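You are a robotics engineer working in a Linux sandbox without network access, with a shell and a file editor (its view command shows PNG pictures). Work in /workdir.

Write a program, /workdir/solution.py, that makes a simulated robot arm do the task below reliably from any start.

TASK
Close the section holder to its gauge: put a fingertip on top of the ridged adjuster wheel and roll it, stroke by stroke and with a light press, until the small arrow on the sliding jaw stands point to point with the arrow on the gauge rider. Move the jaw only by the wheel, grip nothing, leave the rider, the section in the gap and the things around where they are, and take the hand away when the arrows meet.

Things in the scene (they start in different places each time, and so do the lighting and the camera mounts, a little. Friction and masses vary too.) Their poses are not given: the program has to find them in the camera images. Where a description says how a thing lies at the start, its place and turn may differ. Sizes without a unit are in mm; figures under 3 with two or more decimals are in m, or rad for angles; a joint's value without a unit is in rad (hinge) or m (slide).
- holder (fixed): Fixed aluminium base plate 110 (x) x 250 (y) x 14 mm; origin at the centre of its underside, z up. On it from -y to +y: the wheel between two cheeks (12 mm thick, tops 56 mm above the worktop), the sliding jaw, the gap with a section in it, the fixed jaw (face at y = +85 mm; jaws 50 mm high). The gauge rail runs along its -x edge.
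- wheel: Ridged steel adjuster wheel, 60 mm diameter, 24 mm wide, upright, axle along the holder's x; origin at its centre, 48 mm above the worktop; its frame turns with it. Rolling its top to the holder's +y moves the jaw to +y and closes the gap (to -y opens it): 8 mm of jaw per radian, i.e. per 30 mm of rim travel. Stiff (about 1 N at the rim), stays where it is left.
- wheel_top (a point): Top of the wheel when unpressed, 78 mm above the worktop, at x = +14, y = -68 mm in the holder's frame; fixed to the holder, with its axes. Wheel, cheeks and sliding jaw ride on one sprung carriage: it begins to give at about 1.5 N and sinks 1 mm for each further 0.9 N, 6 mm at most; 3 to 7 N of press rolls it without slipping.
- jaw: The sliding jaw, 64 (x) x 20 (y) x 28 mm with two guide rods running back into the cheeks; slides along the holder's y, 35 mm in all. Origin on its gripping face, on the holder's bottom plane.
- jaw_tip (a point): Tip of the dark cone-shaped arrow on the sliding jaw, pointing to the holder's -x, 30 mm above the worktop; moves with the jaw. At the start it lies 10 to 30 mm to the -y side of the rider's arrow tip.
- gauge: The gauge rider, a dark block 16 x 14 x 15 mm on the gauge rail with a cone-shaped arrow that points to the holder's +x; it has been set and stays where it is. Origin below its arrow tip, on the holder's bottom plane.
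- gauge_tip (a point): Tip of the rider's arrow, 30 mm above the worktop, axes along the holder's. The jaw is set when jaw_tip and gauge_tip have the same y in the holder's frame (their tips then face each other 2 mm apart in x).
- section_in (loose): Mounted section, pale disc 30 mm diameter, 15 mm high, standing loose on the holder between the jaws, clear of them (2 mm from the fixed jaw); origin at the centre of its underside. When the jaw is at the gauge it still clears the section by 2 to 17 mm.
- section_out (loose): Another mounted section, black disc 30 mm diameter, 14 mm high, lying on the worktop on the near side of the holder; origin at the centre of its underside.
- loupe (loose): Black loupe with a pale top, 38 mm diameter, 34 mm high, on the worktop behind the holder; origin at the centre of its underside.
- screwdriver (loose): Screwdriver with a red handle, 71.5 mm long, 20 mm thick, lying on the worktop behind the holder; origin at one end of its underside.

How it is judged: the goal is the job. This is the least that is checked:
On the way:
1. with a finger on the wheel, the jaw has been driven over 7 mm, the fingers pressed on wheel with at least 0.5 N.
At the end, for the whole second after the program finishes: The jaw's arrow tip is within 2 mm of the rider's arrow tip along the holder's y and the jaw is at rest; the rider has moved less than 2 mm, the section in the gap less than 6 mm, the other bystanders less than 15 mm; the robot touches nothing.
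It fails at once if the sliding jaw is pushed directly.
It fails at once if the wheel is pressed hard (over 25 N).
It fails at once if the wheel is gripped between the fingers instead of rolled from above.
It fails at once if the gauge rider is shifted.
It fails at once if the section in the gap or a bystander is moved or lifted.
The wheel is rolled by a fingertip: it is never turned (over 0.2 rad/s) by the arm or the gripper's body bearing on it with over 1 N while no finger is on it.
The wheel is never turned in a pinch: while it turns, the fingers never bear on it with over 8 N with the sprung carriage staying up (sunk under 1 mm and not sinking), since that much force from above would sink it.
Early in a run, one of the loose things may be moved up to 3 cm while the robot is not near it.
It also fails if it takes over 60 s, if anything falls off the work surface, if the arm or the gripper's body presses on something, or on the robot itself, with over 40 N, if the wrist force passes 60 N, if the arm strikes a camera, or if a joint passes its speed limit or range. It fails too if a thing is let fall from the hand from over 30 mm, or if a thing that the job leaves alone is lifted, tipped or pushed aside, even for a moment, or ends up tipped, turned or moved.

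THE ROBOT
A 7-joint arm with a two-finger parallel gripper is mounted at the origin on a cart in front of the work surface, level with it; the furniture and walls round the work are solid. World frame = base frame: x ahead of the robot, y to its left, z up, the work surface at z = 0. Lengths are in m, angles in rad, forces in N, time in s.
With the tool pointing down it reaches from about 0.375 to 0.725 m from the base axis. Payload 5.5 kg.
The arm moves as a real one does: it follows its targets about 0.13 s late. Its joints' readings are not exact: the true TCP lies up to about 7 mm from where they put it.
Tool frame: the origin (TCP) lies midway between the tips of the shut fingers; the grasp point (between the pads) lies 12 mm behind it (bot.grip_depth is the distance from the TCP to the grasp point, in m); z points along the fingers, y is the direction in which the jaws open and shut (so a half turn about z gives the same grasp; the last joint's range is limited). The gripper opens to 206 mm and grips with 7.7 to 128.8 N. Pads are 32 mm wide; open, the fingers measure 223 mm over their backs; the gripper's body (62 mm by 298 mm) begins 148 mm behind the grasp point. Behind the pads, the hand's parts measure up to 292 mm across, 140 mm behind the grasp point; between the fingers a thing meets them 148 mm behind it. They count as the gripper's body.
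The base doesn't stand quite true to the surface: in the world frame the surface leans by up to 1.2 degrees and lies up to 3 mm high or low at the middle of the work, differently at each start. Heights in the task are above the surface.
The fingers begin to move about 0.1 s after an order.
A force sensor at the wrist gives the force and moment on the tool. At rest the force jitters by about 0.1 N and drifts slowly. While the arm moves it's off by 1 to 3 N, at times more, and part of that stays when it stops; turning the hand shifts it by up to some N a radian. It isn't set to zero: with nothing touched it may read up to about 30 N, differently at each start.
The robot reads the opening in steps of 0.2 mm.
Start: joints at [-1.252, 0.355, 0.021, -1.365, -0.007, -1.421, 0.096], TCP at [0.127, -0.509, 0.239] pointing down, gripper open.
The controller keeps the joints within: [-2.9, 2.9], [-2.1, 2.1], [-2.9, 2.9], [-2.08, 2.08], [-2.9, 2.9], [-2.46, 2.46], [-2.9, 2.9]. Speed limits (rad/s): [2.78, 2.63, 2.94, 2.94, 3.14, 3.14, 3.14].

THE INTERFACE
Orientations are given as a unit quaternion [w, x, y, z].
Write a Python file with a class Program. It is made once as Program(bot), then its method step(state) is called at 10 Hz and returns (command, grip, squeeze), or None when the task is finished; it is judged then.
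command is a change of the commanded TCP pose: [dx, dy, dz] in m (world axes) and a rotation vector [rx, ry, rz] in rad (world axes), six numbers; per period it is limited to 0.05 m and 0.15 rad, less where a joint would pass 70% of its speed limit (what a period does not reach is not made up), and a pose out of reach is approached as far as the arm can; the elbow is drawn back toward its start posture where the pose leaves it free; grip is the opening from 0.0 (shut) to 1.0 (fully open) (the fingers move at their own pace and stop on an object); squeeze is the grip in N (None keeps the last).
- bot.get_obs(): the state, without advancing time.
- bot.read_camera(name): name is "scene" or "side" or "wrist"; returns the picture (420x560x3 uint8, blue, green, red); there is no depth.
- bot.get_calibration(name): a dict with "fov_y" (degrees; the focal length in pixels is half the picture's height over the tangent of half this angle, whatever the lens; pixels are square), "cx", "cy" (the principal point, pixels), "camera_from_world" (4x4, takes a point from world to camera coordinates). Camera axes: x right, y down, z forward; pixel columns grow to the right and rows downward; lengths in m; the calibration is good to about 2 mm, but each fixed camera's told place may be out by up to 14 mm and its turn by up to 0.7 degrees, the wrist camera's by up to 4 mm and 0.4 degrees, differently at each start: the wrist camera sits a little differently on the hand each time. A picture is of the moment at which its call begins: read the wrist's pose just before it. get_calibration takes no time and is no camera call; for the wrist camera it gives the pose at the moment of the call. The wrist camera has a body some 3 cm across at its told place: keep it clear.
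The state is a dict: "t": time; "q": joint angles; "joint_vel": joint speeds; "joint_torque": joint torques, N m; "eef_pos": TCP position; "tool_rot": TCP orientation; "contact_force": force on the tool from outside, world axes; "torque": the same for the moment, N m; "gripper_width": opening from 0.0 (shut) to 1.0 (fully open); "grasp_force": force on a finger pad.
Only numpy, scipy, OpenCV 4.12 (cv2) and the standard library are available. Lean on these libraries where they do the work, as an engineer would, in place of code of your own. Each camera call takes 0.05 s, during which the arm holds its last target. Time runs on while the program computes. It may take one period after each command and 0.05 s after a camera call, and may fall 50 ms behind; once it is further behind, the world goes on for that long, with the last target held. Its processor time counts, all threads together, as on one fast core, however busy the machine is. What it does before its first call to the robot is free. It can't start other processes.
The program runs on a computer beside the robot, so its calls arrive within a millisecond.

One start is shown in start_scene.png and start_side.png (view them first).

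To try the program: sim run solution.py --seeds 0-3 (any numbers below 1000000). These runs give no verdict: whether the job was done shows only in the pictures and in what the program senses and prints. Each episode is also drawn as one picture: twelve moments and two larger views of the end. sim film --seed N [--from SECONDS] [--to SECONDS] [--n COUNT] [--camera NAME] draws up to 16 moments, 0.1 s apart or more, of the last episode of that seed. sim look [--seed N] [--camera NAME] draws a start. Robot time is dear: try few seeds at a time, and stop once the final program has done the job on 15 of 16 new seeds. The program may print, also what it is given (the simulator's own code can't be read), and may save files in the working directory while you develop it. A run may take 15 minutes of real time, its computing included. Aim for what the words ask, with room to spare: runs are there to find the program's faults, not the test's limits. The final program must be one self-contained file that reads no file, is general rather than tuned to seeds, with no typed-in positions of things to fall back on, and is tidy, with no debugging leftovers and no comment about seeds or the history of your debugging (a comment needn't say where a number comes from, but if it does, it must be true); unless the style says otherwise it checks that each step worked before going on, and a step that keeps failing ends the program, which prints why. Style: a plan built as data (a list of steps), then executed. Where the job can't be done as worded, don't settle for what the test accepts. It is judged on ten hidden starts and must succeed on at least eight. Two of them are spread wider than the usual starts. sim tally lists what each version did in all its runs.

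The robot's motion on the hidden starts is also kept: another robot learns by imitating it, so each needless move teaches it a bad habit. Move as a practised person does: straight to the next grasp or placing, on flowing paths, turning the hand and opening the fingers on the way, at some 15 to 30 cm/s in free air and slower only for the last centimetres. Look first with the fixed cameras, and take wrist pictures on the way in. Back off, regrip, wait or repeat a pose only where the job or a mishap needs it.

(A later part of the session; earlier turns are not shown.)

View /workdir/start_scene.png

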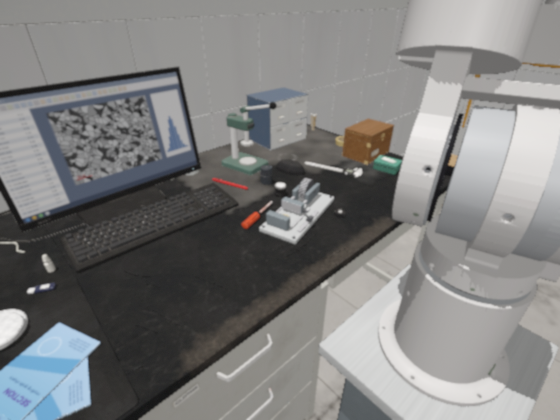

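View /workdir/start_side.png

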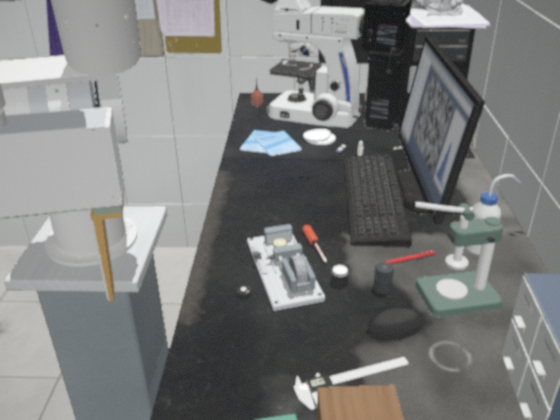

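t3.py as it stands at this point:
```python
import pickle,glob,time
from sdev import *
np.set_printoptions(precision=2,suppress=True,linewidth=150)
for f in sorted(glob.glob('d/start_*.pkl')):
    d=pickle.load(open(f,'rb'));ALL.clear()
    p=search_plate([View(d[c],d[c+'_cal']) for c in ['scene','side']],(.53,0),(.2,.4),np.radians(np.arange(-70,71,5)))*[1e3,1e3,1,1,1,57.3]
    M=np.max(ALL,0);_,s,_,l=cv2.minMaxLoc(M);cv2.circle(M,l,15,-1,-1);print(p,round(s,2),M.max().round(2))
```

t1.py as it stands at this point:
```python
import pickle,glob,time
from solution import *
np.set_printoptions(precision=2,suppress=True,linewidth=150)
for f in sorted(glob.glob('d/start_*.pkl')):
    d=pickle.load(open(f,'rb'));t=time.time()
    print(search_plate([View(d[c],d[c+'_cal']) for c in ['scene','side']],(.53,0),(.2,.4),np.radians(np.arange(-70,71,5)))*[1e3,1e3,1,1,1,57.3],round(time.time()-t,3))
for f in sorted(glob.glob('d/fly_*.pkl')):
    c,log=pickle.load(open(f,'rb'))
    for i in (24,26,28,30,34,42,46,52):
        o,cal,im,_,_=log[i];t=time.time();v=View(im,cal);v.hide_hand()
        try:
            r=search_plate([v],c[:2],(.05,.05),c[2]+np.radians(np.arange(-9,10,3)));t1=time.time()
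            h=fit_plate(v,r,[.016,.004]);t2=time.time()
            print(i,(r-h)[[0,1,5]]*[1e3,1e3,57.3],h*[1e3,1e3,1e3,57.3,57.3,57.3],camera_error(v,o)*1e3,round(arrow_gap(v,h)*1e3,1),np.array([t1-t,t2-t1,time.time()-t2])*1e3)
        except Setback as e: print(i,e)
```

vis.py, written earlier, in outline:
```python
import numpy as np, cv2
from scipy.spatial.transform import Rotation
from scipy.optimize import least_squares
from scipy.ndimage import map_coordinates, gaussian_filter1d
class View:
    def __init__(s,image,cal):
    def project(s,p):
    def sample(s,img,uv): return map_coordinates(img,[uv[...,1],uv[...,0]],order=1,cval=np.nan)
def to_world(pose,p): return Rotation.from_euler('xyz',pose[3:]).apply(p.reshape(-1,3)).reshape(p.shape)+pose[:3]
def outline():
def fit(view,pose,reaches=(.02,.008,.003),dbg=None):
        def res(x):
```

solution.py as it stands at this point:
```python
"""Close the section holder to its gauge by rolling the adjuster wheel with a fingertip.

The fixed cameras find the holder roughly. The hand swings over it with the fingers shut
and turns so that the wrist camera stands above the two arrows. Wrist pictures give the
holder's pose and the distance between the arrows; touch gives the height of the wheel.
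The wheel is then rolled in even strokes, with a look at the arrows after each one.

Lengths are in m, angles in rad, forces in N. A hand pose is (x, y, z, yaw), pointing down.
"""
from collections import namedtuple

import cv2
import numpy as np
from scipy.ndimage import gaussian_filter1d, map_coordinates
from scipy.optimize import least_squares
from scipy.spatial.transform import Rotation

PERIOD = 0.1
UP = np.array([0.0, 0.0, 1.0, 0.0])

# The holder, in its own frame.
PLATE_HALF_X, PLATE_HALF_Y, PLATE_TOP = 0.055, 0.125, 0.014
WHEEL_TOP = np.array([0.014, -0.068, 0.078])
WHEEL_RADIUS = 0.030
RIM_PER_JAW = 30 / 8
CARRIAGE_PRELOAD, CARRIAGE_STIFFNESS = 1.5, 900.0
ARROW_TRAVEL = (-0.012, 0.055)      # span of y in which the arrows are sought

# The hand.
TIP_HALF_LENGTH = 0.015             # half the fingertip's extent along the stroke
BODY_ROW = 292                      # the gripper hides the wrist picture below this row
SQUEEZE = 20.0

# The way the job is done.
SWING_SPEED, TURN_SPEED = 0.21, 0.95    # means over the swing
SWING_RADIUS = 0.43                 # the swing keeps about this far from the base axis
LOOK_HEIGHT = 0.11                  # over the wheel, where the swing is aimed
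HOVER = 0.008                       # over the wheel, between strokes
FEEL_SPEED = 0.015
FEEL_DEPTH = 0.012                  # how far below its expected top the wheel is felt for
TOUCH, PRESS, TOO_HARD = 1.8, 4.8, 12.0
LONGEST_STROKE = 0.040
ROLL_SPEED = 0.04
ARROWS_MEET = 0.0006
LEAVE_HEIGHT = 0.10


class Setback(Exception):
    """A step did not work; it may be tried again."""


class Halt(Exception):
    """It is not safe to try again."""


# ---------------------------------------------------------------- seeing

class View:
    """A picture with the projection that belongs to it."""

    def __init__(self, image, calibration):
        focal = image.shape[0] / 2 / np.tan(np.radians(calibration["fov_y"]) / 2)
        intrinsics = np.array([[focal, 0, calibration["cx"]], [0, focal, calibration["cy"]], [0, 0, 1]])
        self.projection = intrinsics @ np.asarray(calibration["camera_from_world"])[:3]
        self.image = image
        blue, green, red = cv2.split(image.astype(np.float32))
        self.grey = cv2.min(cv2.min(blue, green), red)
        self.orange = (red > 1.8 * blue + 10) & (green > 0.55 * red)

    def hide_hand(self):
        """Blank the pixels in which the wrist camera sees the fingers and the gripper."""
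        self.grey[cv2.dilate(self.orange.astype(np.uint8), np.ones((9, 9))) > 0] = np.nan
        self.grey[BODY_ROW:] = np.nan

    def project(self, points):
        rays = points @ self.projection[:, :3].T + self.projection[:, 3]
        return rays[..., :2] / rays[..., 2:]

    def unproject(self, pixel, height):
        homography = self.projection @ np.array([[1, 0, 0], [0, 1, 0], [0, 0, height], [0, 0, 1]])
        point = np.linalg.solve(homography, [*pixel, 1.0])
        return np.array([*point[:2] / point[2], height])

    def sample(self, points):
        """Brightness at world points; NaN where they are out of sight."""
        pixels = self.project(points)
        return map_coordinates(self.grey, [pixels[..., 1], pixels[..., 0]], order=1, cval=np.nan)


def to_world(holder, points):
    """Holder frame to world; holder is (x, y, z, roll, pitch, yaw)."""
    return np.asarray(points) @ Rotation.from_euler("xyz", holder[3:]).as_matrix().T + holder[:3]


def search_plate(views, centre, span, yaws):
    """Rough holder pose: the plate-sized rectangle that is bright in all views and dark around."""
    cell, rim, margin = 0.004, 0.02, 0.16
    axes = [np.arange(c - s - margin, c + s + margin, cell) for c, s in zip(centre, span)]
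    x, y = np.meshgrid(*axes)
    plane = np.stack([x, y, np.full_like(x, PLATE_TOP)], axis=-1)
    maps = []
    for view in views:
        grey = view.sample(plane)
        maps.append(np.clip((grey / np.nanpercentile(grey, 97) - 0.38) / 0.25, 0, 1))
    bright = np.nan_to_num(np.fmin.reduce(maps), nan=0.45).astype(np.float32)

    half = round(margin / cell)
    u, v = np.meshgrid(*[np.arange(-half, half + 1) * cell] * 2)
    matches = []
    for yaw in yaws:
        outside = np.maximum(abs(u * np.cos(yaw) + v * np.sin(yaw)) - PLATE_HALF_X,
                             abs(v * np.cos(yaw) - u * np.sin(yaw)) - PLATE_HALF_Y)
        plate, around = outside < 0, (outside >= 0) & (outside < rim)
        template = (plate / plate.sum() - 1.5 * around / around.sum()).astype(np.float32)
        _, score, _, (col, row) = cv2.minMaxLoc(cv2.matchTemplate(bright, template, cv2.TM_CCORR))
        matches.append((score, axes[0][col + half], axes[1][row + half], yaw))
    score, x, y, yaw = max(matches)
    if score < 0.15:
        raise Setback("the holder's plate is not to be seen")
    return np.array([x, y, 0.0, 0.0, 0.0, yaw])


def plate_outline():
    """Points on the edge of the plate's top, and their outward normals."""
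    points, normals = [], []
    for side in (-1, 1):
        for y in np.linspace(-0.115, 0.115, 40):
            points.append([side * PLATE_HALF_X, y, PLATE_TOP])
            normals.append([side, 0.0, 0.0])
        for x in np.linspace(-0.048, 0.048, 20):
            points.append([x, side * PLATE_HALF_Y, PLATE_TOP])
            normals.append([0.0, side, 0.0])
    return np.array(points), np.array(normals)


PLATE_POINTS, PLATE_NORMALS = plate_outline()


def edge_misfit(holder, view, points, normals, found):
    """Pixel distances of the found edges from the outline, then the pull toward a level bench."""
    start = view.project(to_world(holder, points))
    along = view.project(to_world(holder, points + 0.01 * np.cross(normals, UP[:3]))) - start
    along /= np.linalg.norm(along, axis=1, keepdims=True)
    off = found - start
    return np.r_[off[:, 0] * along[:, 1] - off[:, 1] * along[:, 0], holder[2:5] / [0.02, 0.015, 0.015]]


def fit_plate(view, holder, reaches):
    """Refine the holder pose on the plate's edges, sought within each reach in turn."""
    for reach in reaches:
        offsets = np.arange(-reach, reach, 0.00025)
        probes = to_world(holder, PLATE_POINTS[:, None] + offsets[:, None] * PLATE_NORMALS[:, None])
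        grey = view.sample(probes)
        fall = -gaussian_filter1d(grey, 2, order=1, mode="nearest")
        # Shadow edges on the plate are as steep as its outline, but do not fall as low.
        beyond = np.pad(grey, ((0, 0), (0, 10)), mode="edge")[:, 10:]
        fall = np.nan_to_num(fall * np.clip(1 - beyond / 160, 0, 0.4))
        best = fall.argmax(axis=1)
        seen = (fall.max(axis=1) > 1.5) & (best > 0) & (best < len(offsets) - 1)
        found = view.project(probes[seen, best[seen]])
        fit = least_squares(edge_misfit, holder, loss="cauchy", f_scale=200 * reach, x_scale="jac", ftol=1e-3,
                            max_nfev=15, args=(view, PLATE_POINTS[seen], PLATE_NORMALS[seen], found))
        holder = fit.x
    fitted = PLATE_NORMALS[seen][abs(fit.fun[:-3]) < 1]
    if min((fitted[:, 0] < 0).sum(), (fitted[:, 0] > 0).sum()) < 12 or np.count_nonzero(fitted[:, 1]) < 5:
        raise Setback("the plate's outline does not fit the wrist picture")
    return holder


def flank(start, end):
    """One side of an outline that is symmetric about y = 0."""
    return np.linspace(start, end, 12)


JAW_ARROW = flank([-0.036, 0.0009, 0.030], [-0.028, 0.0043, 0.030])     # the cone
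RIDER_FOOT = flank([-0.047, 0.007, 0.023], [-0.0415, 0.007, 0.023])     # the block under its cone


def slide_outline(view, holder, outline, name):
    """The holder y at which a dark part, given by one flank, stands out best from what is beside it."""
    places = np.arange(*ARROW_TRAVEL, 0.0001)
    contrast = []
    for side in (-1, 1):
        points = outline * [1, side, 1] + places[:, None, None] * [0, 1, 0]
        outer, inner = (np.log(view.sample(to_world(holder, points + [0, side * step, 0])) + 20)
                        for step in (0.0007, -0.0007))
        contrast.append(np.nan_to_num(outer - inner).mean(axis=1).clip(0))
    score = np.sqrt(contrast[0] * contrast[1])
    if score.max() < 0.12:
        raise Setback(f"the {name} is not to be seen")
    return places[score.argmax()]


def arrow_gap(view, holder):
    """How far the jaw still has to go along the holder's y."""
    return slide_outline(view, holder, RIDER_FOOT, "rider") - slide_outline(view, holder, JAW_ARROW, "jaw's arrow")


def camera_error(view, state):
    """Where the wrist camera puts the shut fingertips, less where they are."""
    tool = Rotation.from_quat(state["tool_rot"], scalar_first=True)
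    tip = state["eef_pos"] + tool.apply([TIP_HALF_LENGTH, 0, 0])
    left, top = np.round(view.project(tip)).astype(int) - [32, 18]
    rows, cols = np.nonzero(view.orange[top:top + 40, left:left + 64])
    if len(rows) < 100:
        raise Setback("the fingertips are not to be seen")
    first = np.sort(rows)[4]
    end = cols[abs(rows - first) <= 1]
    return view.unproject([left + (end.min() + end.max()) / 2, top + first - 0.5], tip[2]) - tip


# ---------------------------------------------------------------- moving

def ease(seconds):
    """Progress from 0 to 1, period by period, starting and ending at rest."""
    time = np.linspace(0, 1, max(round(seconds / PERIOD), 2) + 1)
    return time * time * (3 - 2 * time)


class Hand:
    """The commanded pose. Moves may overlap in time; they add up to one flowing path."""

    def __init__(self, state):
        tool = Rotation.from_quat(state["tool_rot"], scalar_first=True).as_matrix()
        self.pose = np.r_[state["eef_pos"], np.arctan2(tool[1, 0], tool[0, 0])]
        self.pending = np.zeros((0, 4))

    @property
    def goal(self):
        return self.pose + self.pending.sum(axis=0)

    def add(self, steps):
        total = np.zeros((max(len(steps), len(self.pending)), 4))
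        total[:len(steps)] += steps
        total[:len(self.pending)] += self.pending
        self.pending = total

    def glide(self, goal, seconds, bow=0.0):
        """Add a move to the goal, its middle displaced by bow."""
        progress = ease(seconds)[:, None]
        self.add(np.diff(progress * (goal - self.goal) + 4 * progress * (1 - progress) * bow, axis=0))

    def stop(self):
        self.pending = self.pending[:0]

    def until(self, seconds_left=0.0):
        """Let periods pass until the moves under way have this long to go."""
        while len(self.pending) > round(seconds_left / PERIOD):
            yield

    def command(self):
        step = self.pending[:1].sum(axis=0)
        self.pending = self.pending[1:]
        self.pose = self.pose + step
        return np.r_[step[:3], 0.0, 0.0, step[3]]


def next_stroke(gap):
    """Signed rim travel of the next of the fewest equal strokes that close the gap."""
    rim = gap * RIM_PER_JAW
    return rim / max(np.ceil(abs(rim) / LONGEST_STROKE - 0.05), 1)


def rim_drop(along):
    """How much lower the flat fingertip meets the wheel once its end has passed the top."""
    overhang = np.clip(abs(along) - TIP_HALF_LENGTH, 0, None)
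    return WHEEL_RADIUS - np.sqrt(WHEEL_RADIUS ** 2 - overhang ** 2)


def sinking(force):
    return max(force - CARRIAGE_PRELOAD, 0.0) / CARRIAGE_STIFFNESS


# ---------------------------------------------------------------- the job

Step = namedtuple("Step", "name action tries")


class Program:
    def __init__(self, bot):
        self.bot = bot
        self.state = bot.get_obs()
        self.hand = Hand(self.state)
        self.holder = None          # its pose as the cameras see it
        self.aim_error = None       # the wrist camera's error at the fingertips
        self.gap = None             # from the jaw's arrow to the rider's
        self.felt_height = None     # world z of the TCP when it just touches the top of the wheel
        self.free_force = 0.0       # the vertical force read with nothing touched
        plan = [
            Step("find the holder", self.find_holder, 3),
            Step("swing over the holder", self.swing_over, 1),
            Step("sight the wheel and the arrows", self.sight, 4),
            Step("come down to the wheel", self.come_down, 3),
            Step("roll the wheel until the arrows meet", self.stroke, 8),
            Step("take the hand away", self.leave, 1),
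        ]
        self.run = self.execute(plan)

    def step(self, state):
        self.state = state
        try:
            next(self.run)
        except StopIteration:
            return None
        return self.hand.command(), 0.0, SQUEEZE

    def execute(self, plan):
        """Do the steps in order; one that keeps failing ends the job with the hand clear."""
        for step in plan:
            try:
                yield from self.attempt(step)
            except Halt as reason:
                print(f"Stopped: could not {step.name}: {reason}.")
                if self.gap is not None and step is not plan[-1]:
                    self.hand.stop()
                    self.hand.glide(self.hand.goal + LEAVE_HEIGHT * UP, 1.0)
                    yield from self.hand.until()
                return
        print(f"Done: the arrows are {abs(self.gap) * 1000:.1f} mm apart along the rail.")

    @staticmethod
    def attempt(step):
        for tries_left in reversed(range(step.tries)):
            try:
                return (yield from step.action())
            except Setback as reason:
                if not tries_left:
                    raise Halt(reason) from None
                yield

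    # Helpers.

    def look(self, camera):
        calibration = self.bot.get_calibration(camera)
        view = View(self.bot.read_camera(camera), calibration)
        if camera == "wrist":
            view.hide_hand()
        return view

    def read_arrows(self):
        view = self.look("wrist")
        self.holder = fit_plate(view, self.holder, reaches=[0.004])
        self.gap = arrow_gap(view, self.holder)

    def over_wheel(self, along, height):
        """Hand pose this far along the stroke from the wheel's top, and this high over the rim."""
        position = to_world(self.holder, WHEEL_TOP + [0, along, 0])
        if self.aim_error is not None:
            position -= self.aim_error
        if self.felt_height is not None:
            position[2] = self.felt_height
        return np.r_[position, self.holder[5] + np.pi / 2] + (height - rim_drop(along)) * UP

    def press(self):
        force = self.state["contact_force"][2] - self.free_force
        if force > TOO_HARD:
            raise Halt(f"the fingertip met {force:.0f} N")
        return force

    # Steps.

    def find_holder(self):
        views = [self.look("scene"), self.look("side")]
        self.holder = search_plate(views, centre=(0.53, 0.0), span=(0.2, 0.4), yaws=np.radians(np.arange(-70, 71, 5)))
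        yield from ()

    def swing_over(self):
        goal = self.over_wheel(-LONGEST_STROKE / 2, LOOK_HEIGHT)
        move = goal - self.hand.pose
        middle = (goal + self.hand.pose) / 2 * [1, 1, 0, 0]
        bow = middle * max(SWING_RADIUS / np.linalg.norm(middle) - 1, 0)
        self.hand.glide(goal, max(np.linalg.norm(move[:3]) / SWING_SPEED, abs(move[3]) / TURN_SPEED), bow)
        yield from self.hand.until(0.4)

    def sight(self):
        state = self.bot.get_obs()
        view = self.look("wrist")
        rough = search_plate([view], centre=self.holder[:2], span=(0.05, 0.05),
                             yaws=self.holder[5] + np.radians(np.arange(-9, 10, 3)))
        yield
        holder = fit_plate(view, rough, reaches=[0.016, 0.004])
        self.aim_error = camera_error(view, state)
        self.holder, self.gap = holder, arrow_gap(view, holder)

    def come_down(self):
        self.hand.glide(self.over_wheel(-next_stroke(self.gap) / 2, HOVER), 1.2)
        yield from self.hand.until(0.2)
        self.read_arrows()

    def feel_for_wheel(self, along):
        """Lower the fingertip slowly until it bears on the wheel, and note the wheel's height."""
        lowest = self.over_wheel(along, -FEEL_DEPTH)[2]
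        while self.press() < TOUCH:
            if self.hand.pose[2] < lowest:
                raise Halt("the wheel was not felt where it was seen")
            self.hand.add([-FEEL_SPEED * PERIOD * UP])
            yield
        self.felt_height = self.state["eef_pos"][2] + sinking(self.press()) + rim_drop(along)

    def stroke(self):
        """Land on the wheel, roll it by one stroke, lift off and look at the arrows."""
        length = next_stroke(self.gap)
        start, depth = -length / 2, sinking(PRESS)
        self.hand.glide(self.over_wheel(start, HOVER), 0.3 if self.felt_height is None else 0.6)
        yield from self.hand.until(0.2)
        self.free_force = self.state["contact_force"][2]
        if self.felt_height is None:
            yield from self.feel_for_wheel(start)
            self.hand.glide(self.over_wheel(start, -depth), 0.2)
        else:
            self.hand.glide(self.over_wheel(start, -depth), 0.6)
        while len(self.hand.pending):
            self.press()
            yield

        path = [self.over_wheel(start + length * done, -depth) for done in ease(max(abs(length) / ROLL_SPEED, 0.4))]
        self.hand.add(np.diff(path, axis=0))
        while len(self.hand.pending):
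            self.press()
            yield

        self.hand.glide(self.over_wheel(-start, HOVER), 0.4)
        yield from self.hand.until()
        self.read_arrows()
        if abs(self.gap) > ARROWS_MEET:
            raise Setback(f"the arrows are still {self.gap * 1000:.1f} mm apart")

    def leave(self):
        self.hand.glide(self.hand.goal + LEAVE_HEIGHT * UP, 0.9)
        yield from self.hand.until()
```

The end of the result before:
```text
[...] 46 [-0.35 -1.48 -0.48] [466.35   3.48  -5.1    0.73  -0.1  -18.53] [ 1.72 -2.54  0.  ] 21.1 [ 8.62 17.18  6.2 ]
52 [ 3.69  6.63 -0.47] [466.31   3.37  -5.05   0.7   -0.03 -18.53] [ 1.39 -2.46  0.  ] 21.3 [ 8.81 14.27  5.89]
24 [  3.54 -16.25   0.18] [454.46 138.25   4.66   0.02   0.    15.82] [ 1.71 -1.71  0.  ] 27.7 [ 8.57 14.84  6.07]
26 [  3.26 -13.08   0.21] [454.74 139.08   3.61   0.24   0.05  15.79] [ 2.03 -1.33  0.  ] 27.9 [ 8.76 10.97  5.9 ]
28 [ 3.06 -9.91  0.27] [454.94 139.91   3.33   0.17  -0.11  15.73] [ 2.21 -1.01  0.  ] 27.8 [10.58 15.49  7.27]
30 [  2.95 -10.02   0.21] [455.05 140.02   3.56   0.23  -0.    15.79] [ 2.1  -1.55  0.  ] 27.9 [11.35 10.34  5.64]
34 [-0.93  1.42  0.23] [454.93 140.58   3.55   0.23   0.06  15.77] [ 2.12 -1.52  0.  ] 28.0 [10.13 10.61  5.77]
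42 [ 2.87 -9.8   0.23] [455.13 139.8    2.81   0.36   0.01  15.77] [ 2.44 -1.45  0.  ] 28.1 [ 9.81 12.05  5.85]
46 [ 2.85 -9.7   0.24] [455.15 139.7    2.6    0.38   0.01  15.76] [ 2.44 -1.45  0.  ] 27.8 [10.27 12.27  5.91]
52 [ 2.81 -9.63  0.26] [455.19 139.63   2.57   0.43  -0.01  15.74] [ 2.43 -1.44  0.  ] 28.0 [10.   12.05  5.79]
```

```bash
cd /workdir; sed -i 's/reaches=\[0.016, 0.004\]/reaches=[0.025, 0.008, 0.004]/' solution.py; sed -i 's/l,15,/l,40,/' t3.py; python3 t3.py; sed -i 's/.016,.004/.025,.008,.004/' t1.py; python3 t1.py | tail -24 | cut -c1-110 | grep -E '^2[46]'; cat solution.py dbg.py > dev.py; sim run dev.py --seeds 0-1
```

```text
[482. -56.   0.   0.   0.   0.] 0.65 0.15
[474.   0.   0.   0.   0.  20.] 0.61 0.09
[466. 124.   0.   0.   0.  15.] 0.71 0.16
[458. -12.   0.   0.   0. -10.] 0.62 0.13
[474. 192.   0.   0.   0. -15.] 0.6 0.1
[482. -16.   0.   0.   0. -20.] 0.66 0.12
[466.  16.   0.   0.   0. -20.] 0.6 0.1
[494. -96.   0.   0.   0.   5.] 0.65 0.11
[446. 132.   0.   0.   0.  15.] 0.62 0.11
[ 466. -136.    0.    0.    0.   15.] 0.58 0.12
[498.  36.   0.   0.   0.  -5.] 0.68 0.14
[446. -88.   0.   0.   0. -20.] 0.65 0.09
24 [ 4.08 -7.09 -1.05] [477.92  -2.91  -1.72   0.15   0.07  21.05] [-1.63 -0.35  0.  ] 15.5 [11.63 17.38  5.57
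26 [ 3.72 -6.83 -1.02] [478.28  -3.17  -1.62  -0.06   0.06  21.02] [-1.84 -1.36  0.  ] 15.8 [ 9.15 15.28  5.44
24 [-0.18 -1.34 -0.66] [466.18   3.34  -3.82   0.66  -0.01 -18.34] [ 1.09 -2.47  0.  ] 20.9 [ 8.14 12.38  5.14
26 [-0.65 -1.71 -0.63] [466.65   3.71  -3.9    0.69  -0.04 -18.37] [ 1.19 -2.1   0.  ] 20.9 [ 7.19 13.63  5.37
24 [  3.5  -16.28   0.19] [454.5  138.28   4.79   0.08   0.    15.81] [ 1.71 -1.71  0.  ] 27.8 [ 8.8  17.43  6
26 [  3.27 -13.1    0.2 ] [454.73 139.1    3.59   0.15   0.06  15.8 ] [ 2.03 -1.33  0.  ] 27.9 [10.49 16.45  6
seed 0: ran (15.4 s)
  peaks (forces smoothed over 0.04 s; joint_speed as a share of its limit): {'wrist_N': 21.59, 'joint_speed': 0.23}
  printed:
    t 4.15 gap 28.00 [455.2 140.    2.6] [ 0.48 -0.03 15.75] aim [ 2.1 -1.2  0. ] felt-seen None
    Stopped: could not roll the wheel until the arrows meet: the fingertip met 18 N.
    id 51761
seed 1: ran (16.95 s)
  peaks (forces smoothed over 0.04 s; joint_speed as a share of its limit): {'wrist_N': 20.28, 'joint_speed': 0.26}
  printed:
    t 4.25 gap 15.90 [478.5  -3.   -1.6] [-0.25  0.11 21.03] aim [-2.  -1.6  0. ] felt-seen None
    Stopped: could not roll the wheel until the arrows meet: the fingertip met 17 N.
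    id 14950
seed 0 drawn, picture: /workdir/pics/film_25_0.png
seed 1 drawn, picture: /workdir/pics/film_25_1.png
2 run
```

```bash
cd /workdir; cat > p.py <<'E'
import pickle,sys
from solution import *
np.set_printoptions(precision=1,suppress=True,linewidth=150,floatmode='fixed')
d=pickle.load(open('d/run_%s.pkl'%sys.argv[1],'rb'));h=d['holder'];R=Rotation.from_euler('z',h[5]).inv();w=to_world(h,WHEEL_TOP)-d['aim']
for st,p,f,fh,ct in d['L']:
    if st['t']>float(sys.argv[2]):print('%.2f'%st['t'],'cmd',R.apply(p[:3]-w)*1e3,'act',R.apply(st['eef_pos']-w)*1e3,'F',R.apply(st['contact_force'])-[0,0,f],'%.1f'%st['grasp_force'])
E
python3 p.py 51761 3.3
```

View /workdir/pics/film_25_0.png

```text
3.35 cmd [ -8.8 -25.1  92.1] act [-14.9 -32.4 107.5] F [  1.6  -3.3 -16.0] 0.0
3.45 cmd [ -7.8 -24.2  81.9] act [-10.0 -27.3 102.2] F [  1.6  -2.4 -15.9] 0.0
3.55 cmd [ -6.6 -23.2  70.4] act [ -5.8 -25.4  95.3] F [  2.9  -3.6 -16.6] 0.0
3.65 cmd [ -5.3 -22.1  58.1] act [ -5.2 -24.8  85.1] F [  1.8  -3.2 -16.8] 0.0
3.75 cmd [ -4.1 -21.0  45.9] act [ -6.4 -24.1  72.6] F [  1.8  -3.3 -17.0] 0.0
3.85 cmd [ -2.9 -20.0  34.4] act [ -6.1 -22.9  59.9] F [  2.5  -3.7 -16.6] 0.0
3.95 cmd [ -1.9 -19.1  24.2] act [ -4.8 -21.7  47.8] F [  2.2  -2.9 -17.3] 0.0
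4.05 cmd [ -1.0 -18.4  16.1] act [ -3.5 -20.6  36.2] F [  2.3  -3.3 -16.8] 0.0
4.15 cmd [ -0.4 -17.9  10.4] act [ -2.5 -19.6  25.9] F [  2.3  -3.8 -17.4] 0.0
4.30 cmd [ -0.1 -17.6   6.5] act [ -2.1 -18.7  15.6] F [ 1.8 -3.5  0.0] 0.0
4.40 cmd [  0.0 -17.5   4.7] act [ -0.1 -18.6  12.0] F [ 2.0 -2.7  0.4] 0.0
4.50 cmd [  0.0 -17.5   3.2] act [  0.6 -19.5   8.5] F [ 2.4 -3.2  0.1] 0.0
4.60 cmd [  0.0 -17.5   1.7] act [ -0.1 -20.1   5.8] F [ 2.5 -3.4  0.4] 0.0
4.70 cmd [  0.0 -17.5   0.2] act [ -1.0 -19.0   3.6] F [ 1.9 -3.4  0.5] 0.0
4.80 cmd [  0.0 -17.5  -1.3] act [ -1.9 -18.5   1.7] F [ 1.9 -3.3  0.2] 0.0
4.90 cmd [  0.0 -17.5  -1.9] act [ -2.1 -18.3   0.0] F [ 2.7 -4.1  2.4] 1.1
5.00 cmd [  0.0 -17.5  -2.6] act [ -2.0 -18.3  -1.1] F [ 0.0 -4.3  3.8] 1.8
5.10 cmd [  0.0 -16.3  -2.6] act [ -1.8 -18.3  -1.9] F [-2.7 -4.4  4.3] 2.1
5.20 cmd [  0.0 -13.1  -2.5] act [ -1.4 -18.2  -2.4] F [-2.6 -5.4  4.8] 2.4
5.30 cmd [ 0.0 -8.4 -2.5] act [ -0.9 -17.2  -2.4] F [-2.2 -5.5  4.9] 2.4
5.40 cmd [ 0.0 -2.9 -2.5] act [ -0.5 -14.3  -2.2] F [-2.6 -4.6  4.4] 2.3
5.50 cmd [-0.0  2.9 -2.5] act [-0.2 -9.6 -2.1] F [-2.6 -5.1  5.0] 2.3
5.60 cmd [-0.0  8.4 -2.5] act [-0.1 -3.9 -2.1] F [-2.2 -4.4  5.3] 2.3
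5.70 cmd [-0.0 13.1 -2.5] act [-0.1  2.0 -2.1] F [-2.1 -4.8  5.2] 2.3
5.80 cmd [-0.0 16.3 -2.6] act [-0.1  7.6 -2.1] F [-2.0 -4.5  5.1] 2.3
5.90 cmd [-0.0 17.5 -2.6] act [-0.1 12.3 -2.1] F [-2.5 -5.0  5.3] 2.3
6.00 cmd [-0.0 17.5 -0.8] act [-0.1 15.7 -2.2] F [-1.8 -3.6  5.3] 2.3
6.10 cmd [-0.0 17.5  3.2] act [ 0.1 17.2 -2.1] F [-1.9 -3.4  4.3] 2.1
6.20 cmd [-0.0 17.5  7.2] act [ 1.8 17.5 -0.9] F [-1.2 -3.2  3.3] 1.6
6.30 cmd [-0.0 17.5  9.0] act [ 2.2 17.4  1.4] F [ 2.9 -3.1  0.9] 0.2
6.40 cmd [-0.0 17.5  9.0] act [ 1.3 17.1  4.2] F [ 2.0 -3.3  0.0] 0.0
6.55 cmd [-0.0 14.9  9.0] act [ 1.1 16.9  8.2] F [ 1.8 -3.6  0.6] 0.0
6.65 cmd [-0.0  8.4  9.0] act [ 0.4 17.0  8.9] F [ 2.3 -2.9  0.0] 0.0
6.75 cmd [-0.0 -0.0  9.0] act [ 0.1 15.0  9.6] F [ 1.8 -3.2  0.2] 0.0
6.85 cmd [ 0.0 -8.4  9.0] act [ 1.0 11.3 11.0] F [ 2.8 -2.5  0.7] 0.0
6.95 cmd [  0.0 -14.9   8.2] act [ 1.9  3.8 12.1] F [ 2.0 -2.7  0.0] 0.0
7.05 cmd [  0.0 -17.5   6.0] act [ 1.6 -5.9 11.5] F [ 2.1 -4.0 -0.1] 0.0
7.15 cmd [  0.0 -17.5   3.2] act [  0.4 -14.1   9.6] F [ 2.8 -3.8  0.3] 0.0
7.25 cmd [  0.0 -17.5   0.4] act [ -1.9 -18.1   7.1] F [ 2.1 -3.9 -1.5] 0.0
7.35 cmd [  0.0 -17.5  -1.8] act [ -1.0 -19.6   4.8] F [ 2.4 -3.5 -0.5] 0.0
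7.45 cmd [  0.0 -17.5  -2.6] act [  1.3 -20.5   2.6] F [ 2.6 -3.3 -0.7] 0.0
7.55 cmd [  0.0 -16.3  -2.6] act [  1.1 -20.1   0.1] F [ 4.1 -4.6  0.9] 1.0
7.65 cmd [  0.0 -13.1  -2.5] act [  0.7 -19.2  -1.4] F [ 5.1 -5.0  2.0] 1.7
7.75 cmd [ 0.0 -8.4 -2.5] act [  0.5 -17.4  -1.7] F [ 3.3 -4.2  1.2] 0.9
7.85 cmd [ 0.0 -2.9 -2.5] act [  0.5 -14.3  -1.7] F [ 4.4 -5.0  3.9] 2.2
7.95 cmd [-0.0  2.9 -2.5] act [ 0.5 -9.6 -2.0] F [ 5.1 -4.6  4.0] 2.3
8.05 cmd [-0.0  8.4 -2.5] act [ 0.4 -3.9 -2.5] F [ 6.8 -4.3  3.6] 2.4
8.15 cmd [-0.0 13.1 -2.5] act [ 0.4  2.1 -2.8] F [ 6.9 -4.9  4.3] 2.6
8.25 cmd [-0.0 16.3 -2.6] act [ 0.4  7.7 -3.0] F [ 7.8 -5.0  4.6] 2.7
8.35 cmd [-0.0 17.5 -2.6] act [ 0.4 12.6 -3.1] F [ 7.3 -4.9  5.0] 2.7
8.45 cmd [-0.0 17.5 -0.8] act [ 0.3 16.2 -3.2] F [ 6.8 -3.8  4.6] 2.6
8.55 cmd [-0.0 17.5  3.2] act [ 0.1 18.0 -3.1] F [ 7.1 -3.6  4.2] 2.6
8.65 cmd [-0.0 17.5  7.2] act [-0.2 18.4 -3.0] F [ 6.9 -3.6  4.1] 2.5
8.75 cmd [-0.0 17.5  9.0] act [-1.9 18.3 -1.9] F [ 6.5 -2.7  2.3] 2.0
8.85 cmd [-0.0 17.5  9.0] act [-3.3 18.0  2.2] F [ 0.9 -2.8 -1.7] 0.0
9.00 cmd [-0.0 14.9  9.0] act [-0.5 17.3  8.0] F [ 2.2 -3.7  0.1] 0.0
9.10 cmd [-0.0  8.4  9.0] act [-0.2 17.0  8.9] F [ 1.7 -3.0 -1.0] 0.0
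9.20 cmd [-0.0 -0.0  9.0] act [-0.4 15.9  9.3] F [ 2.0 -3.0 -1.0] 0.0
9.30 cmd [ 0.0 -8.4  9.0] act [ 0.4 12.2 10.4] F [ 2.0 -2.3 -1.4] 0.0
9.40 cmd [  0.0 -14.9   8.2] act [ 1.4  3.7 11.7] F [ 1.4 -2.8  0.0] 0.0
9.50 cmd [  0.0 -17.5   6.0] act [ 1.4 -6.5 11.6] F [ 1.8 -3.5 -0.7] 0.0
9.60 cmd [  0.0 -17.5   3.2] act [  0.4 -14.5   9.9] F [ 3.0 -5.0 -0.0] 0.0
9.70 cmd [  0.0 -17.5   0.4] act [ -1.6 -18.3   7.4] F [ 1.9 -4.1 -1.4] 0.0
9.80 cmd [  0.0 -17.5  -1.8] act [ -0.0 -18.9   5.2] F [ 2.4 -3.0 -0.9] 0.0
9.90 cmd [  0.0 -17.5  -2.6] act [  1.6 -19.4   2.7] F [ 2.2 -2.9 -1.1] 0.0
10.00 cmd [  0.0 -16.3  -2.6] act [  0.5 -19.9  -0.2] F [ 3.1 -3.0 -0.4] 0.8
10.10 cmd [  0.0 -13.1  -2.5] act [  0.2 -19.6  -1.7] F [ 5.2 -4.9  2.0] 1.8
10.20 cmd [ 0.0 -8.4 -2.5] act [  0.3 -18.2  -1.8] F [ 1.1 -4.7  4.5] 4.3
10.30 cmd [ 0.0 -2.9 -2.5] act [  0.2 -14.8  -2.1] F [ 4.2 -5.4  4.1] 2.5
10.40 cmd [-0.0  2.9 -2.5] act [ 0.2 -9.8 -2.6] F [ 5.5 -4.4  4.1] 2.5
10.50 cmd [-0.0  8.4 -2.5] act [ 0.2 -4.0 -3.2] F [ 6.8 -5.0  4.9] 2.8
10.60 cmd [-0.0 13.1 -2.5] act [ 0.1  1.9 -3.7] F [ 7.6 -5.1  4.9] 3.0
10.70 cmd [-0.0 16.3 -2.6] act [ 0.1  7.6 -4.1] F [ 8.4 -5.0  5.8] 3.2
10.80 cmd [-0.0 17.5 -2.6] act [ 0.1 12.5 -4.4] F [ 7.5 -4.9  5.5] 3.3
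10.90 cmd [-0.0 17.5 -0.8] act [ 0.0 16.0 -4.6] F [ 8.5 -4.2  5.3] 3.3
11.00 cmd [-0.0 17.5  3.2] act [ 0.0 17.9 -4.6] F [ 8.2 -3.6  4.6] 3.2
11.10 cmd [-0.0 17.5  7.2] act [ 0.2 18.2 -3.9] F [ 4.8 -3.8  3.9] 2.9
11.20 cmd [-0.0 17.5  9.0] act [-1.3 18.2 -1.9] F [ 5.5 -2.1  1.4] 1.9
11.30 cmd [-0.0 17.5  9.0] act [-3.1 17.9  2.4] F [ 0.9 -3.6 -1.1] 0.0
11.45 cmd [-0.0 14.9  9.0] act [-0.4 17.2  8.1] F [ 2.4 -3.6 -1.3] 0.0
11.55 cmd [-0.0  8.4  9.0] act [-0.1 16.9  8.9] F [ 2.3 -3.1 -1.4] 0.0
11.65 cmd [-0.0 -0.0  9.0] act [-0.4 16.5  9.1] F [ 2.2 -2.4 -1.1] 0.0
11.75 cmd [ 0.0 -8.4  9.0] act [ 0.2 12.4  9.9] F [ 2.1 -3.0 -1.3] 0.0
11.85 cmd [  0.0 -14.9   8.2] act [ 1.1  3.5 11.3] F [ 1.7 -3.4  0.0] 0.0
11.95 cmd [  0.0 -17.5   6.0] act [ 1.5 -6.7 11.8] F [ 3.2 -4.6 -0.7] 0.0
12.05 cmd [  0.0 -17.5   3.2] act [  0.6 -14.7  10.3] F [ 2.4 -4.0 -1.0] 0.0
12.15 cmd [  0.0 -17.5   0.4] act [ -1.3 -18.3   7.7] F [ 2.3 -4.4 -0.9] 0.0
12.25 cmd [  0.0 -17.5  -1.8] act [  0.4 -18.7   5.4] F [ 2.5 -2.7 -0.5] 0.0
12.35 cmd [  0.0 -17.5  -2.6] act [  1.7 -18.8   2.6] F [ 2.9 -2.9 -0.7] 0.0
12.45 cmd [  0.0 -16.3  -2.6] act [  0.4 -19.0  -0.3] F [ 3.0 -2.6  1.2] 1.2
12.55 cmd [  0.0 -13.1  -2.5] act [  0.1 -19.2  -1.7] F [ 5.2 -2.9  2.9] 1.8
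12.65 cmd [ 0.0 -8.4 -2.5] act [  0.2 -18.4  -1.9] F [ 2.0 -3.3 -0.3] 0.3
12.75 cmd [ 0.0 -2.9 -2.5] act [  0.1 -15.5  -2.2] F [ 3.8 -5.3  4.3] 2.1
12.85 cmd [-0.0  2.9 -2.5] act [  0.0 -10.5  -2.8] F [ 5.7 -4.8  4.7] 2.6
12.95 cmd [-0.0  8.4 -2.5] act [ 0.0 -4.8 -3.4] F [ 7.2 -5.2  5.5] 2.9
13.05 cmd [-0.0  8.4  0.3] act [ 0.1  0.6 -3.8] F [  6.4 -22.6  18.3] 9.4
13.15 cmd [-0.0  8.4  7.9] act [-0.6  5.5 -4.2] F [  3.7 -14.9  10.4] 5.7
13.25 cmd [-0.0  8.4 19.1] act [-0.6  7.8 -3.0] F [ 4.7 -4.8  0.8] 1.2
13.35 cmd [-0.0  8.4 32.7] act [-4.8  8.4  2.2] F [ 2.0 -3.6 -2.1] 0.0
13.45 cmd [-0.0  8.4 47.5] act [-4.4  8.9 14.2] F [ 1.9 -2.3 -0.3] 0.0
13.55 cmd [-0.0  8.4 62.3] act [-1.1  9.4 29.7] F [ 2.5 -2.5 -0.6] 0.0
13.65 cmd [-0.0  8.4 75.9] act [-0.3  9.7 44.9] F [ 1.6 -3.1 -1.1] 0.0
13.75 cmd [-0.0  8.4 87.1] act [-0.5  9.3 59.6] F [ 2.1 -2.8 -0.3] 0.0
13.85 cmd [-0.0  8.4 94.7] act [-0.3  9.5 73.4] F [ 1.5 -3.1  0.2] 0.0
13.95 cmd [-0.0  8.4 97.5] act [ 0.3 10.2 85.2] F [ 1.0 -2.9  0.4] 0.0
14.05 cmd [-0.0  8.4 97.5] act [ 0.9 10.1 93.5] F [ 2.1 -2.6  0.4] 0.0
```

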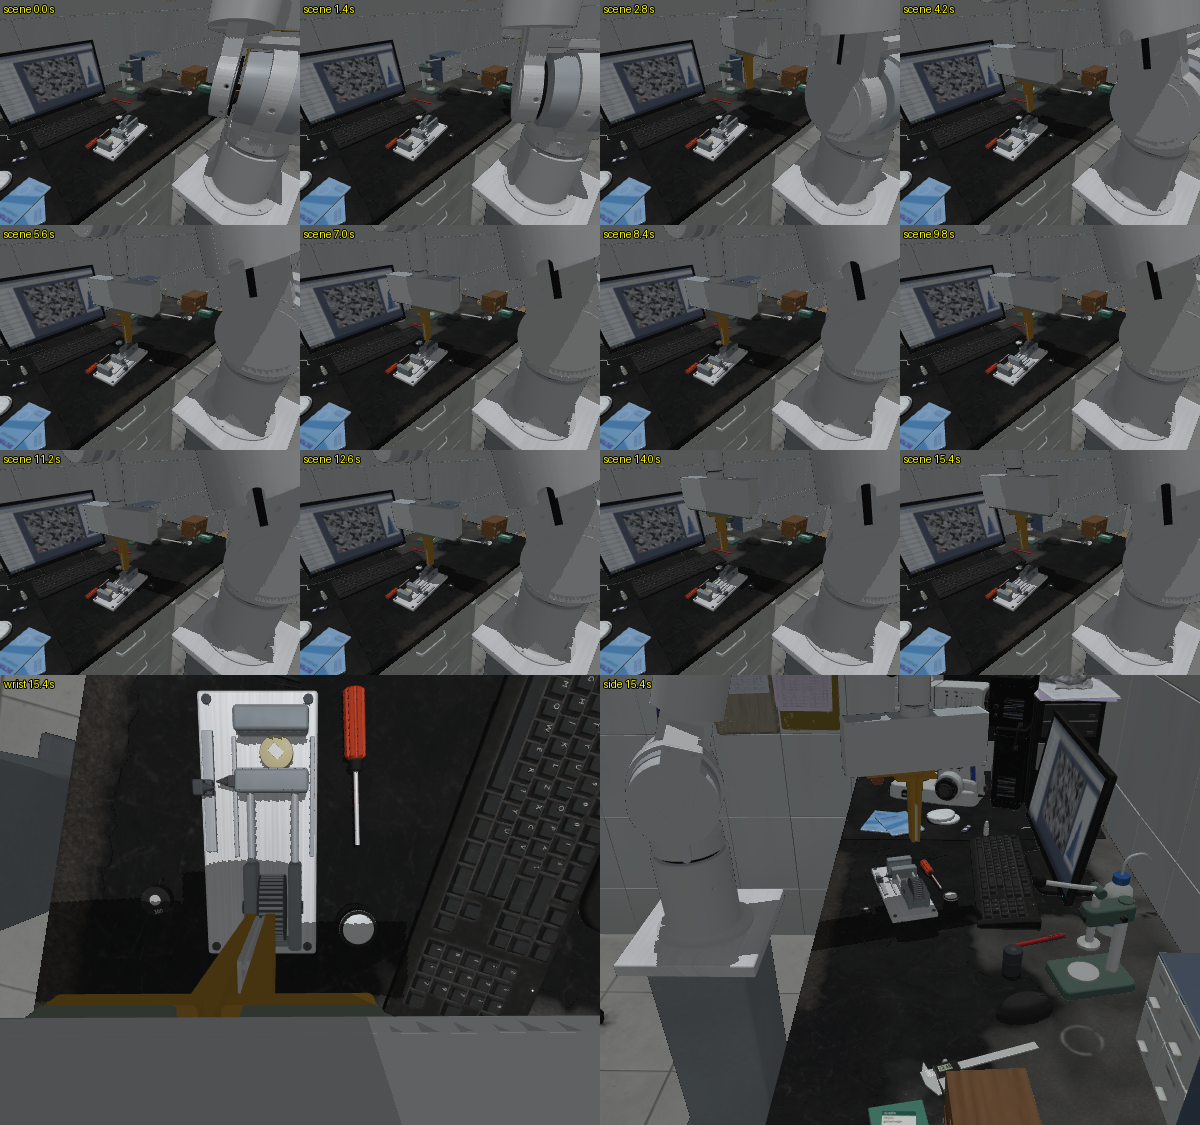

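```bash
cd /workdir; cat > t4.py <<'E'
import pickle,sys
from solution import *
import vis
rows=[]
for i in sys.argv[1:]:
    d=pickle.load(open('d/run_%s.pkl'%i,'rb'));h=d['holder'];row=[]
    for cam,o,c,im,_ in d['V'][3:]:
        v=View(im,c);v.hide_hand()
        r=slide_outline(v,h,RIDER_FOOT,'r');j=slide_outline(v,h,JAW_ARROW,'j');print(i,'%.2f rider %.1f jaw %.1f gap %.1f'%(o['t'],r*1e3,j*1e3,(r-j)*1e3))
        a=vis.rect(vis.View(im,c),h,.03,-.065,-.015,-.0,.06,.0002)[:300,:250].copy();a[int((.06-r)/.0002),:120:3]=(0,0,255);a[int((.06-j)/.0002),130::3]=(0,255,0);row.append(a)
    rows.append(np.hstack((row+[a*0]*6)[:6]))
cv2.imwrite('pics/r.png',np.vstack(rows))
E
python3 t4.py 51761 14950; python3 p.py 14950 4.3 | head -60
```

View /workdir/pics/r.png

```text
51761 4.15 rider 38.9 jaw 10.9 gap 28.0
51761 6.40 rider 38.6 jaw 19.9 gap 18.7
51761 8.85 rider 38.5 jaw 29.8 gap 8.7
51761 11.30 rider 38.3 jaw 40.1 gap -1.8
51761 14.05 rider 38.5 jaw 43.8 gap -5.3
14950 4.25 rider 29.8 jaw 13.9 gap 15.9
14950 6.40 rider 29.7 jaw 21.8 gap 7.9
14950 8.65 rider 29.8 jaw 30.8 gap -1.0
14950 10.90 rider 29.6 jaw 39.6 gap -10.0
14950 13.15 rider 29.4 jaw 43.8 gap -14.4
14950 15.60 rider 29.3 jaw 43.6 gap -14.3
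4.40 cmd [ -0.0 -15.0   6.4] act [ -2.0 -15.7  14.6] F [-5.2 -0.8  0.0] 0.0
4.50 cmd [  0.0 -14.9   5.1] act [ -0.4 -16.7  11.3] F [-4.2 -1.0  0.2] 0.0
4.60 cmd [  0.0 -14.9   3.6] act [ -0.1 -17.6   8.4] F [-4.4 -1.9  0.1] 0.0
4.70 cmd [  0.0 -14.9   2.1] act [ -0.6 -16.5   6.0] F [-4.7 -1.6 -0.6] 0.0
4.80 cmd [  0.0 -14.9   0.6] act [ -1.1 -15.7   4.0] F [-4.6 -1.2  0.2] 0.0
4.90 cmd [  0.0 -14.9  -0.9] act [ -1.7 -15.0   2.1] F [-4.8 -1.2  0.1] 0.0
5.00 cmd [  0.0 -14.9  -2.4] act [ -2.3 -14.6   0.2] F [-5.3 -1.4  0.1] 0.0
5.10 cmd [  0.0 -14.9  -2.9] act [ -2.2 -14.6  -1.1] F [-7.2 -0.1  2.8] 1.4
5.20 cmd [  0.0 -14.9  -3.3] act [ -1.7 -14.9  -2.1] F [-8.0 -0.1  3.6] 1.8
5.30 cmd [  0.0 -13.3  -3.3] act [ -1.2 -15.1  -2.7] F [-8.6 -0.3  4.2] 2.0
5.40 cmd [ 0.0 -9.0 -3.3] act [ -0.8 -15.2  -2.9] F [-8.9 -1.7  4.1] 2.1
5.50 cmd [ 0.0 -3.2 -3.3] act [ -0.3 -14.4  -2.9] F [-9.2 -3.1  4.4] 2.1
5.60 cmd [-0.0  3.2 -3.3] act [  1.2 -11.2  -2.8] F [-8.8 -2.4  4.0] 2.1
5.70 cmd [-0.0  9.0 -3.3] act [ 2.2 -5.6 -3.7] F [-8.2 -3.2  4.4] 2.5
5.80 cmd [-0.0 13.3 -3.3] act [ 2.0  1.7 -4.6] F [-3.1 -2.6  4.9] 2.8
5.90 cmd [-0.0 14.9 -3.3] act [ 2.0  8.1 -4.3] F [-3.9 -1.7  5.1] 2.7
6.00 cmd [-0.0 14.9 -1.5] act [ 2.0 12.8 -4.0] F [-5.0 -2.3  5.3] 2.6
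6.10 cmd [-0.0 14.9  2.5] act [ 2.0 15.2 -3.9] F [-3.1 -1.9  5.0] 2.5
6.20 cmd [-0.0 14.9  6.5] act [ 1.7 16.1 -3.5] F [-1.1 -1.4  3.6] 2.2
6.30 cmd [-0.0 14.9  8.3] act [ 0.6 16.0 -0.6] F [-2.8 -1.0  0.8] 0.9
6.40 cmd [-0.0 14.9  8.3] act [-0.5 15.2  4.3] F [-4.9 -0.6  0.6] 0.0
6.55 cmd [-0.0 12.7  8.3] act [ 0.9 13.9  8.8] F [-4.3 -1.2  0.5] 0.0
6.65 cmd [-0.0  7.2  8.3] act [ 0.5 14.1  9.2] F [-4.6 -0.9 -0.3] 0.0
6.75 cmd [0.0 0.0 8.3] act [ 0.3 12.5 10.3] F [-5.1 -1.3  0.0] 0.0
6.85 cmd [ 0.0 -7.2  8.3] act [ 1.8  9.1 11.5] F [-4.6  0.0 -0.2] 0.0
6.95 cmd [  0.0 -12.7   7.5] act [ 2.7  3.1 10.9] F [-5.3 -0.1  0.0] 0.0
7.05 cmd [  0.0 -14.9   5.3] act [ 2.0 -5.0  9.7] F [-4.1 -1.6 -0.9] 0.0
7.15 cmd [  0.0 -14.9   2.5] act [  0.9 -12.0   8.1] F [-4.3 -1.1 -0.3] 0.0
7.25 cmd [  0.0 -14.9  -0.3] act [ -1.0 -15.1   6.0] F [-4.8 -2.2 -0.5] 0.0
7.35 cmd [  0.0 -14.9  -2.5] act [ -2.2 -16.0   3.9] F [-6.1 -1.0 -0.3] 0.0
7.45 cmd [  0.0 -14.9  -3.3] act [ -0.4 -18.2   2.0] F [-4.4 -1.7  0.2] 0.0
7.55 cmd [  0.0 -13.3  -3.3] act [ -0.2 -18.0  -0.4] F [-3.9 -3.3  1.6] 0.8
7.65 cmd [ 0.0 -9.0 -3.3] act [ -0.3 -16.8  -2.1] F [-3.7 -3.2  2.6] 1.6
7.75 cmd [ 0.0 -3.2 -3.3] act [ -0.2 -14.6  -2.7] F [-4.5 -3.6  4.5] 2.0
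7.85 cmd [-0.0  3.2 -3.3] act [ -0.3 -10.4  -4.0] F [-2.8 -2.4  5.0] 2.6
7.95 cmd [-0.0  9.0 -3.3] act [-0.3 -4.2 -5.6] F [ 0.2 -3.0  6.3] 3.3
8.05 cmd [-0.0 13.3 -3.3] act [-0.3  2.3 -5.9] F [-1.1 -1.8  5.7] 3.4
8.15 cmd [-0.0 14.9 -3.3] act [-0.3  8.3 -5.7] F [-0.7 -2.9  6.4] 3.3
8.25 cmd [-0.0 14.9 -1.5] act [-0.3 13.0 -5.6] F [-1.4 -1.6  6.1] 3.3
8.35 cmd [-0.0 14.9  2.5] act [-0.3 15.5 -5.4] F [-1.9 -1.7  5.6] 3.1
8.45 cmd [-0.0 14.9  6.5] act [-0.2 15.8 -4.7] F [-3.0 -1.4  4.7] 2.8
8.55 cmd [-0.0 14.9  8.3] act [-1.1 16.0 -2.8] F [-1.1 -1.8  2.5] 1.8
8.65 cmd [-0.0 14.9  8.3] act [-2.5 16.2  1.8] F [-5.4 -0.9 -0.4] 0.0
8.80 cmd [-0.0 12.7  8.3] act [-0.2 14.6  7.6] F [-4.4 -1.6  0.1] 0.0
8.90 cmd [-0.0  7.2  8.3] act [-0.1 14.4  8.3] F [-4.9 -1.0 -0.6] 0.0
9.00 cmd [0.0 0.0 8.3] act [ 0.1 13.4  9.2] F [-5.4 -1.1 -1.2] 0.0
9.10 cmd [ 0.0 -7.2  8.3] act [ 2.0 10.1 11.1] F [-4.9 -0.6 -0.2] 0.0
9.20 cmd [  0.0 -12.7   7.5] act [ 2.8  2.9 11.4] F [-3.9 -0.8  0.0] 0.0
9.30 cmd [  0.0 -14.9   5.3] act [ 1.9 -5.6 10.2] F [-4.1 -1.2 -0.9] 0.0
9.40 cmd [  0.0 -14.9   2.5] act [  0.7 -12.5   8.4] F [-4.7 -1.8 -1.5] 0.0
9.50 cmd [  0.0 -14.9  -0.3] act [ -1.1 -15.2   6.0] F [-5.5 -1.7 -1.8] 0.0
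9.60 cmd [  0.0 -14.9  -2.5] act [ -1.5 -15.7   4.1] F [-5.2 -0.3 -0.7] 0.0
9.70 cmd [  0.0 -14.9  -3.3] act [  0.5 -17.2   2.1] F [-3.9 -1.6 -0.4] 0.0
9.80 cmd [  0.0 -13.3  -3.3] act [ -0.3 -17.5  -0.6] F [-3.5 -2.1  1.2] 0.5
9.90 cmd [ 0.0 -9.0 -3.3] act [ -0.6 -17.2  -2.2] F [-2.7 -3.0  2.1] 1.9
10.00 cmd [ 0.0 -3.2 -3.3] act [ -0.5 -15.2  -2.8] F [-3.0 -3.2  3.2] 2.1
10.10 cmd [-0.0  3.2 -3.3] act [ -0.5 -10.8  -4.3] F [-0.7 -3.4  4.7] 2.8
10.20 cmd [-0.0  9.0 -3.3] act [-0.6 -4.5 -5.7] F [ 0.2 -2.6  6.0] 3.3
10.30 cmd [-0.0 13.3 -3.3] act [-0.6  2.0 -5.9] F [ 0.4 -3.6  5.7] 3.4
10.40 cmd [-0.0 14.9 -3.3] act [-0.6  8.0 -5.7] F [-0.3 -2.6  5.4] 3.3
```

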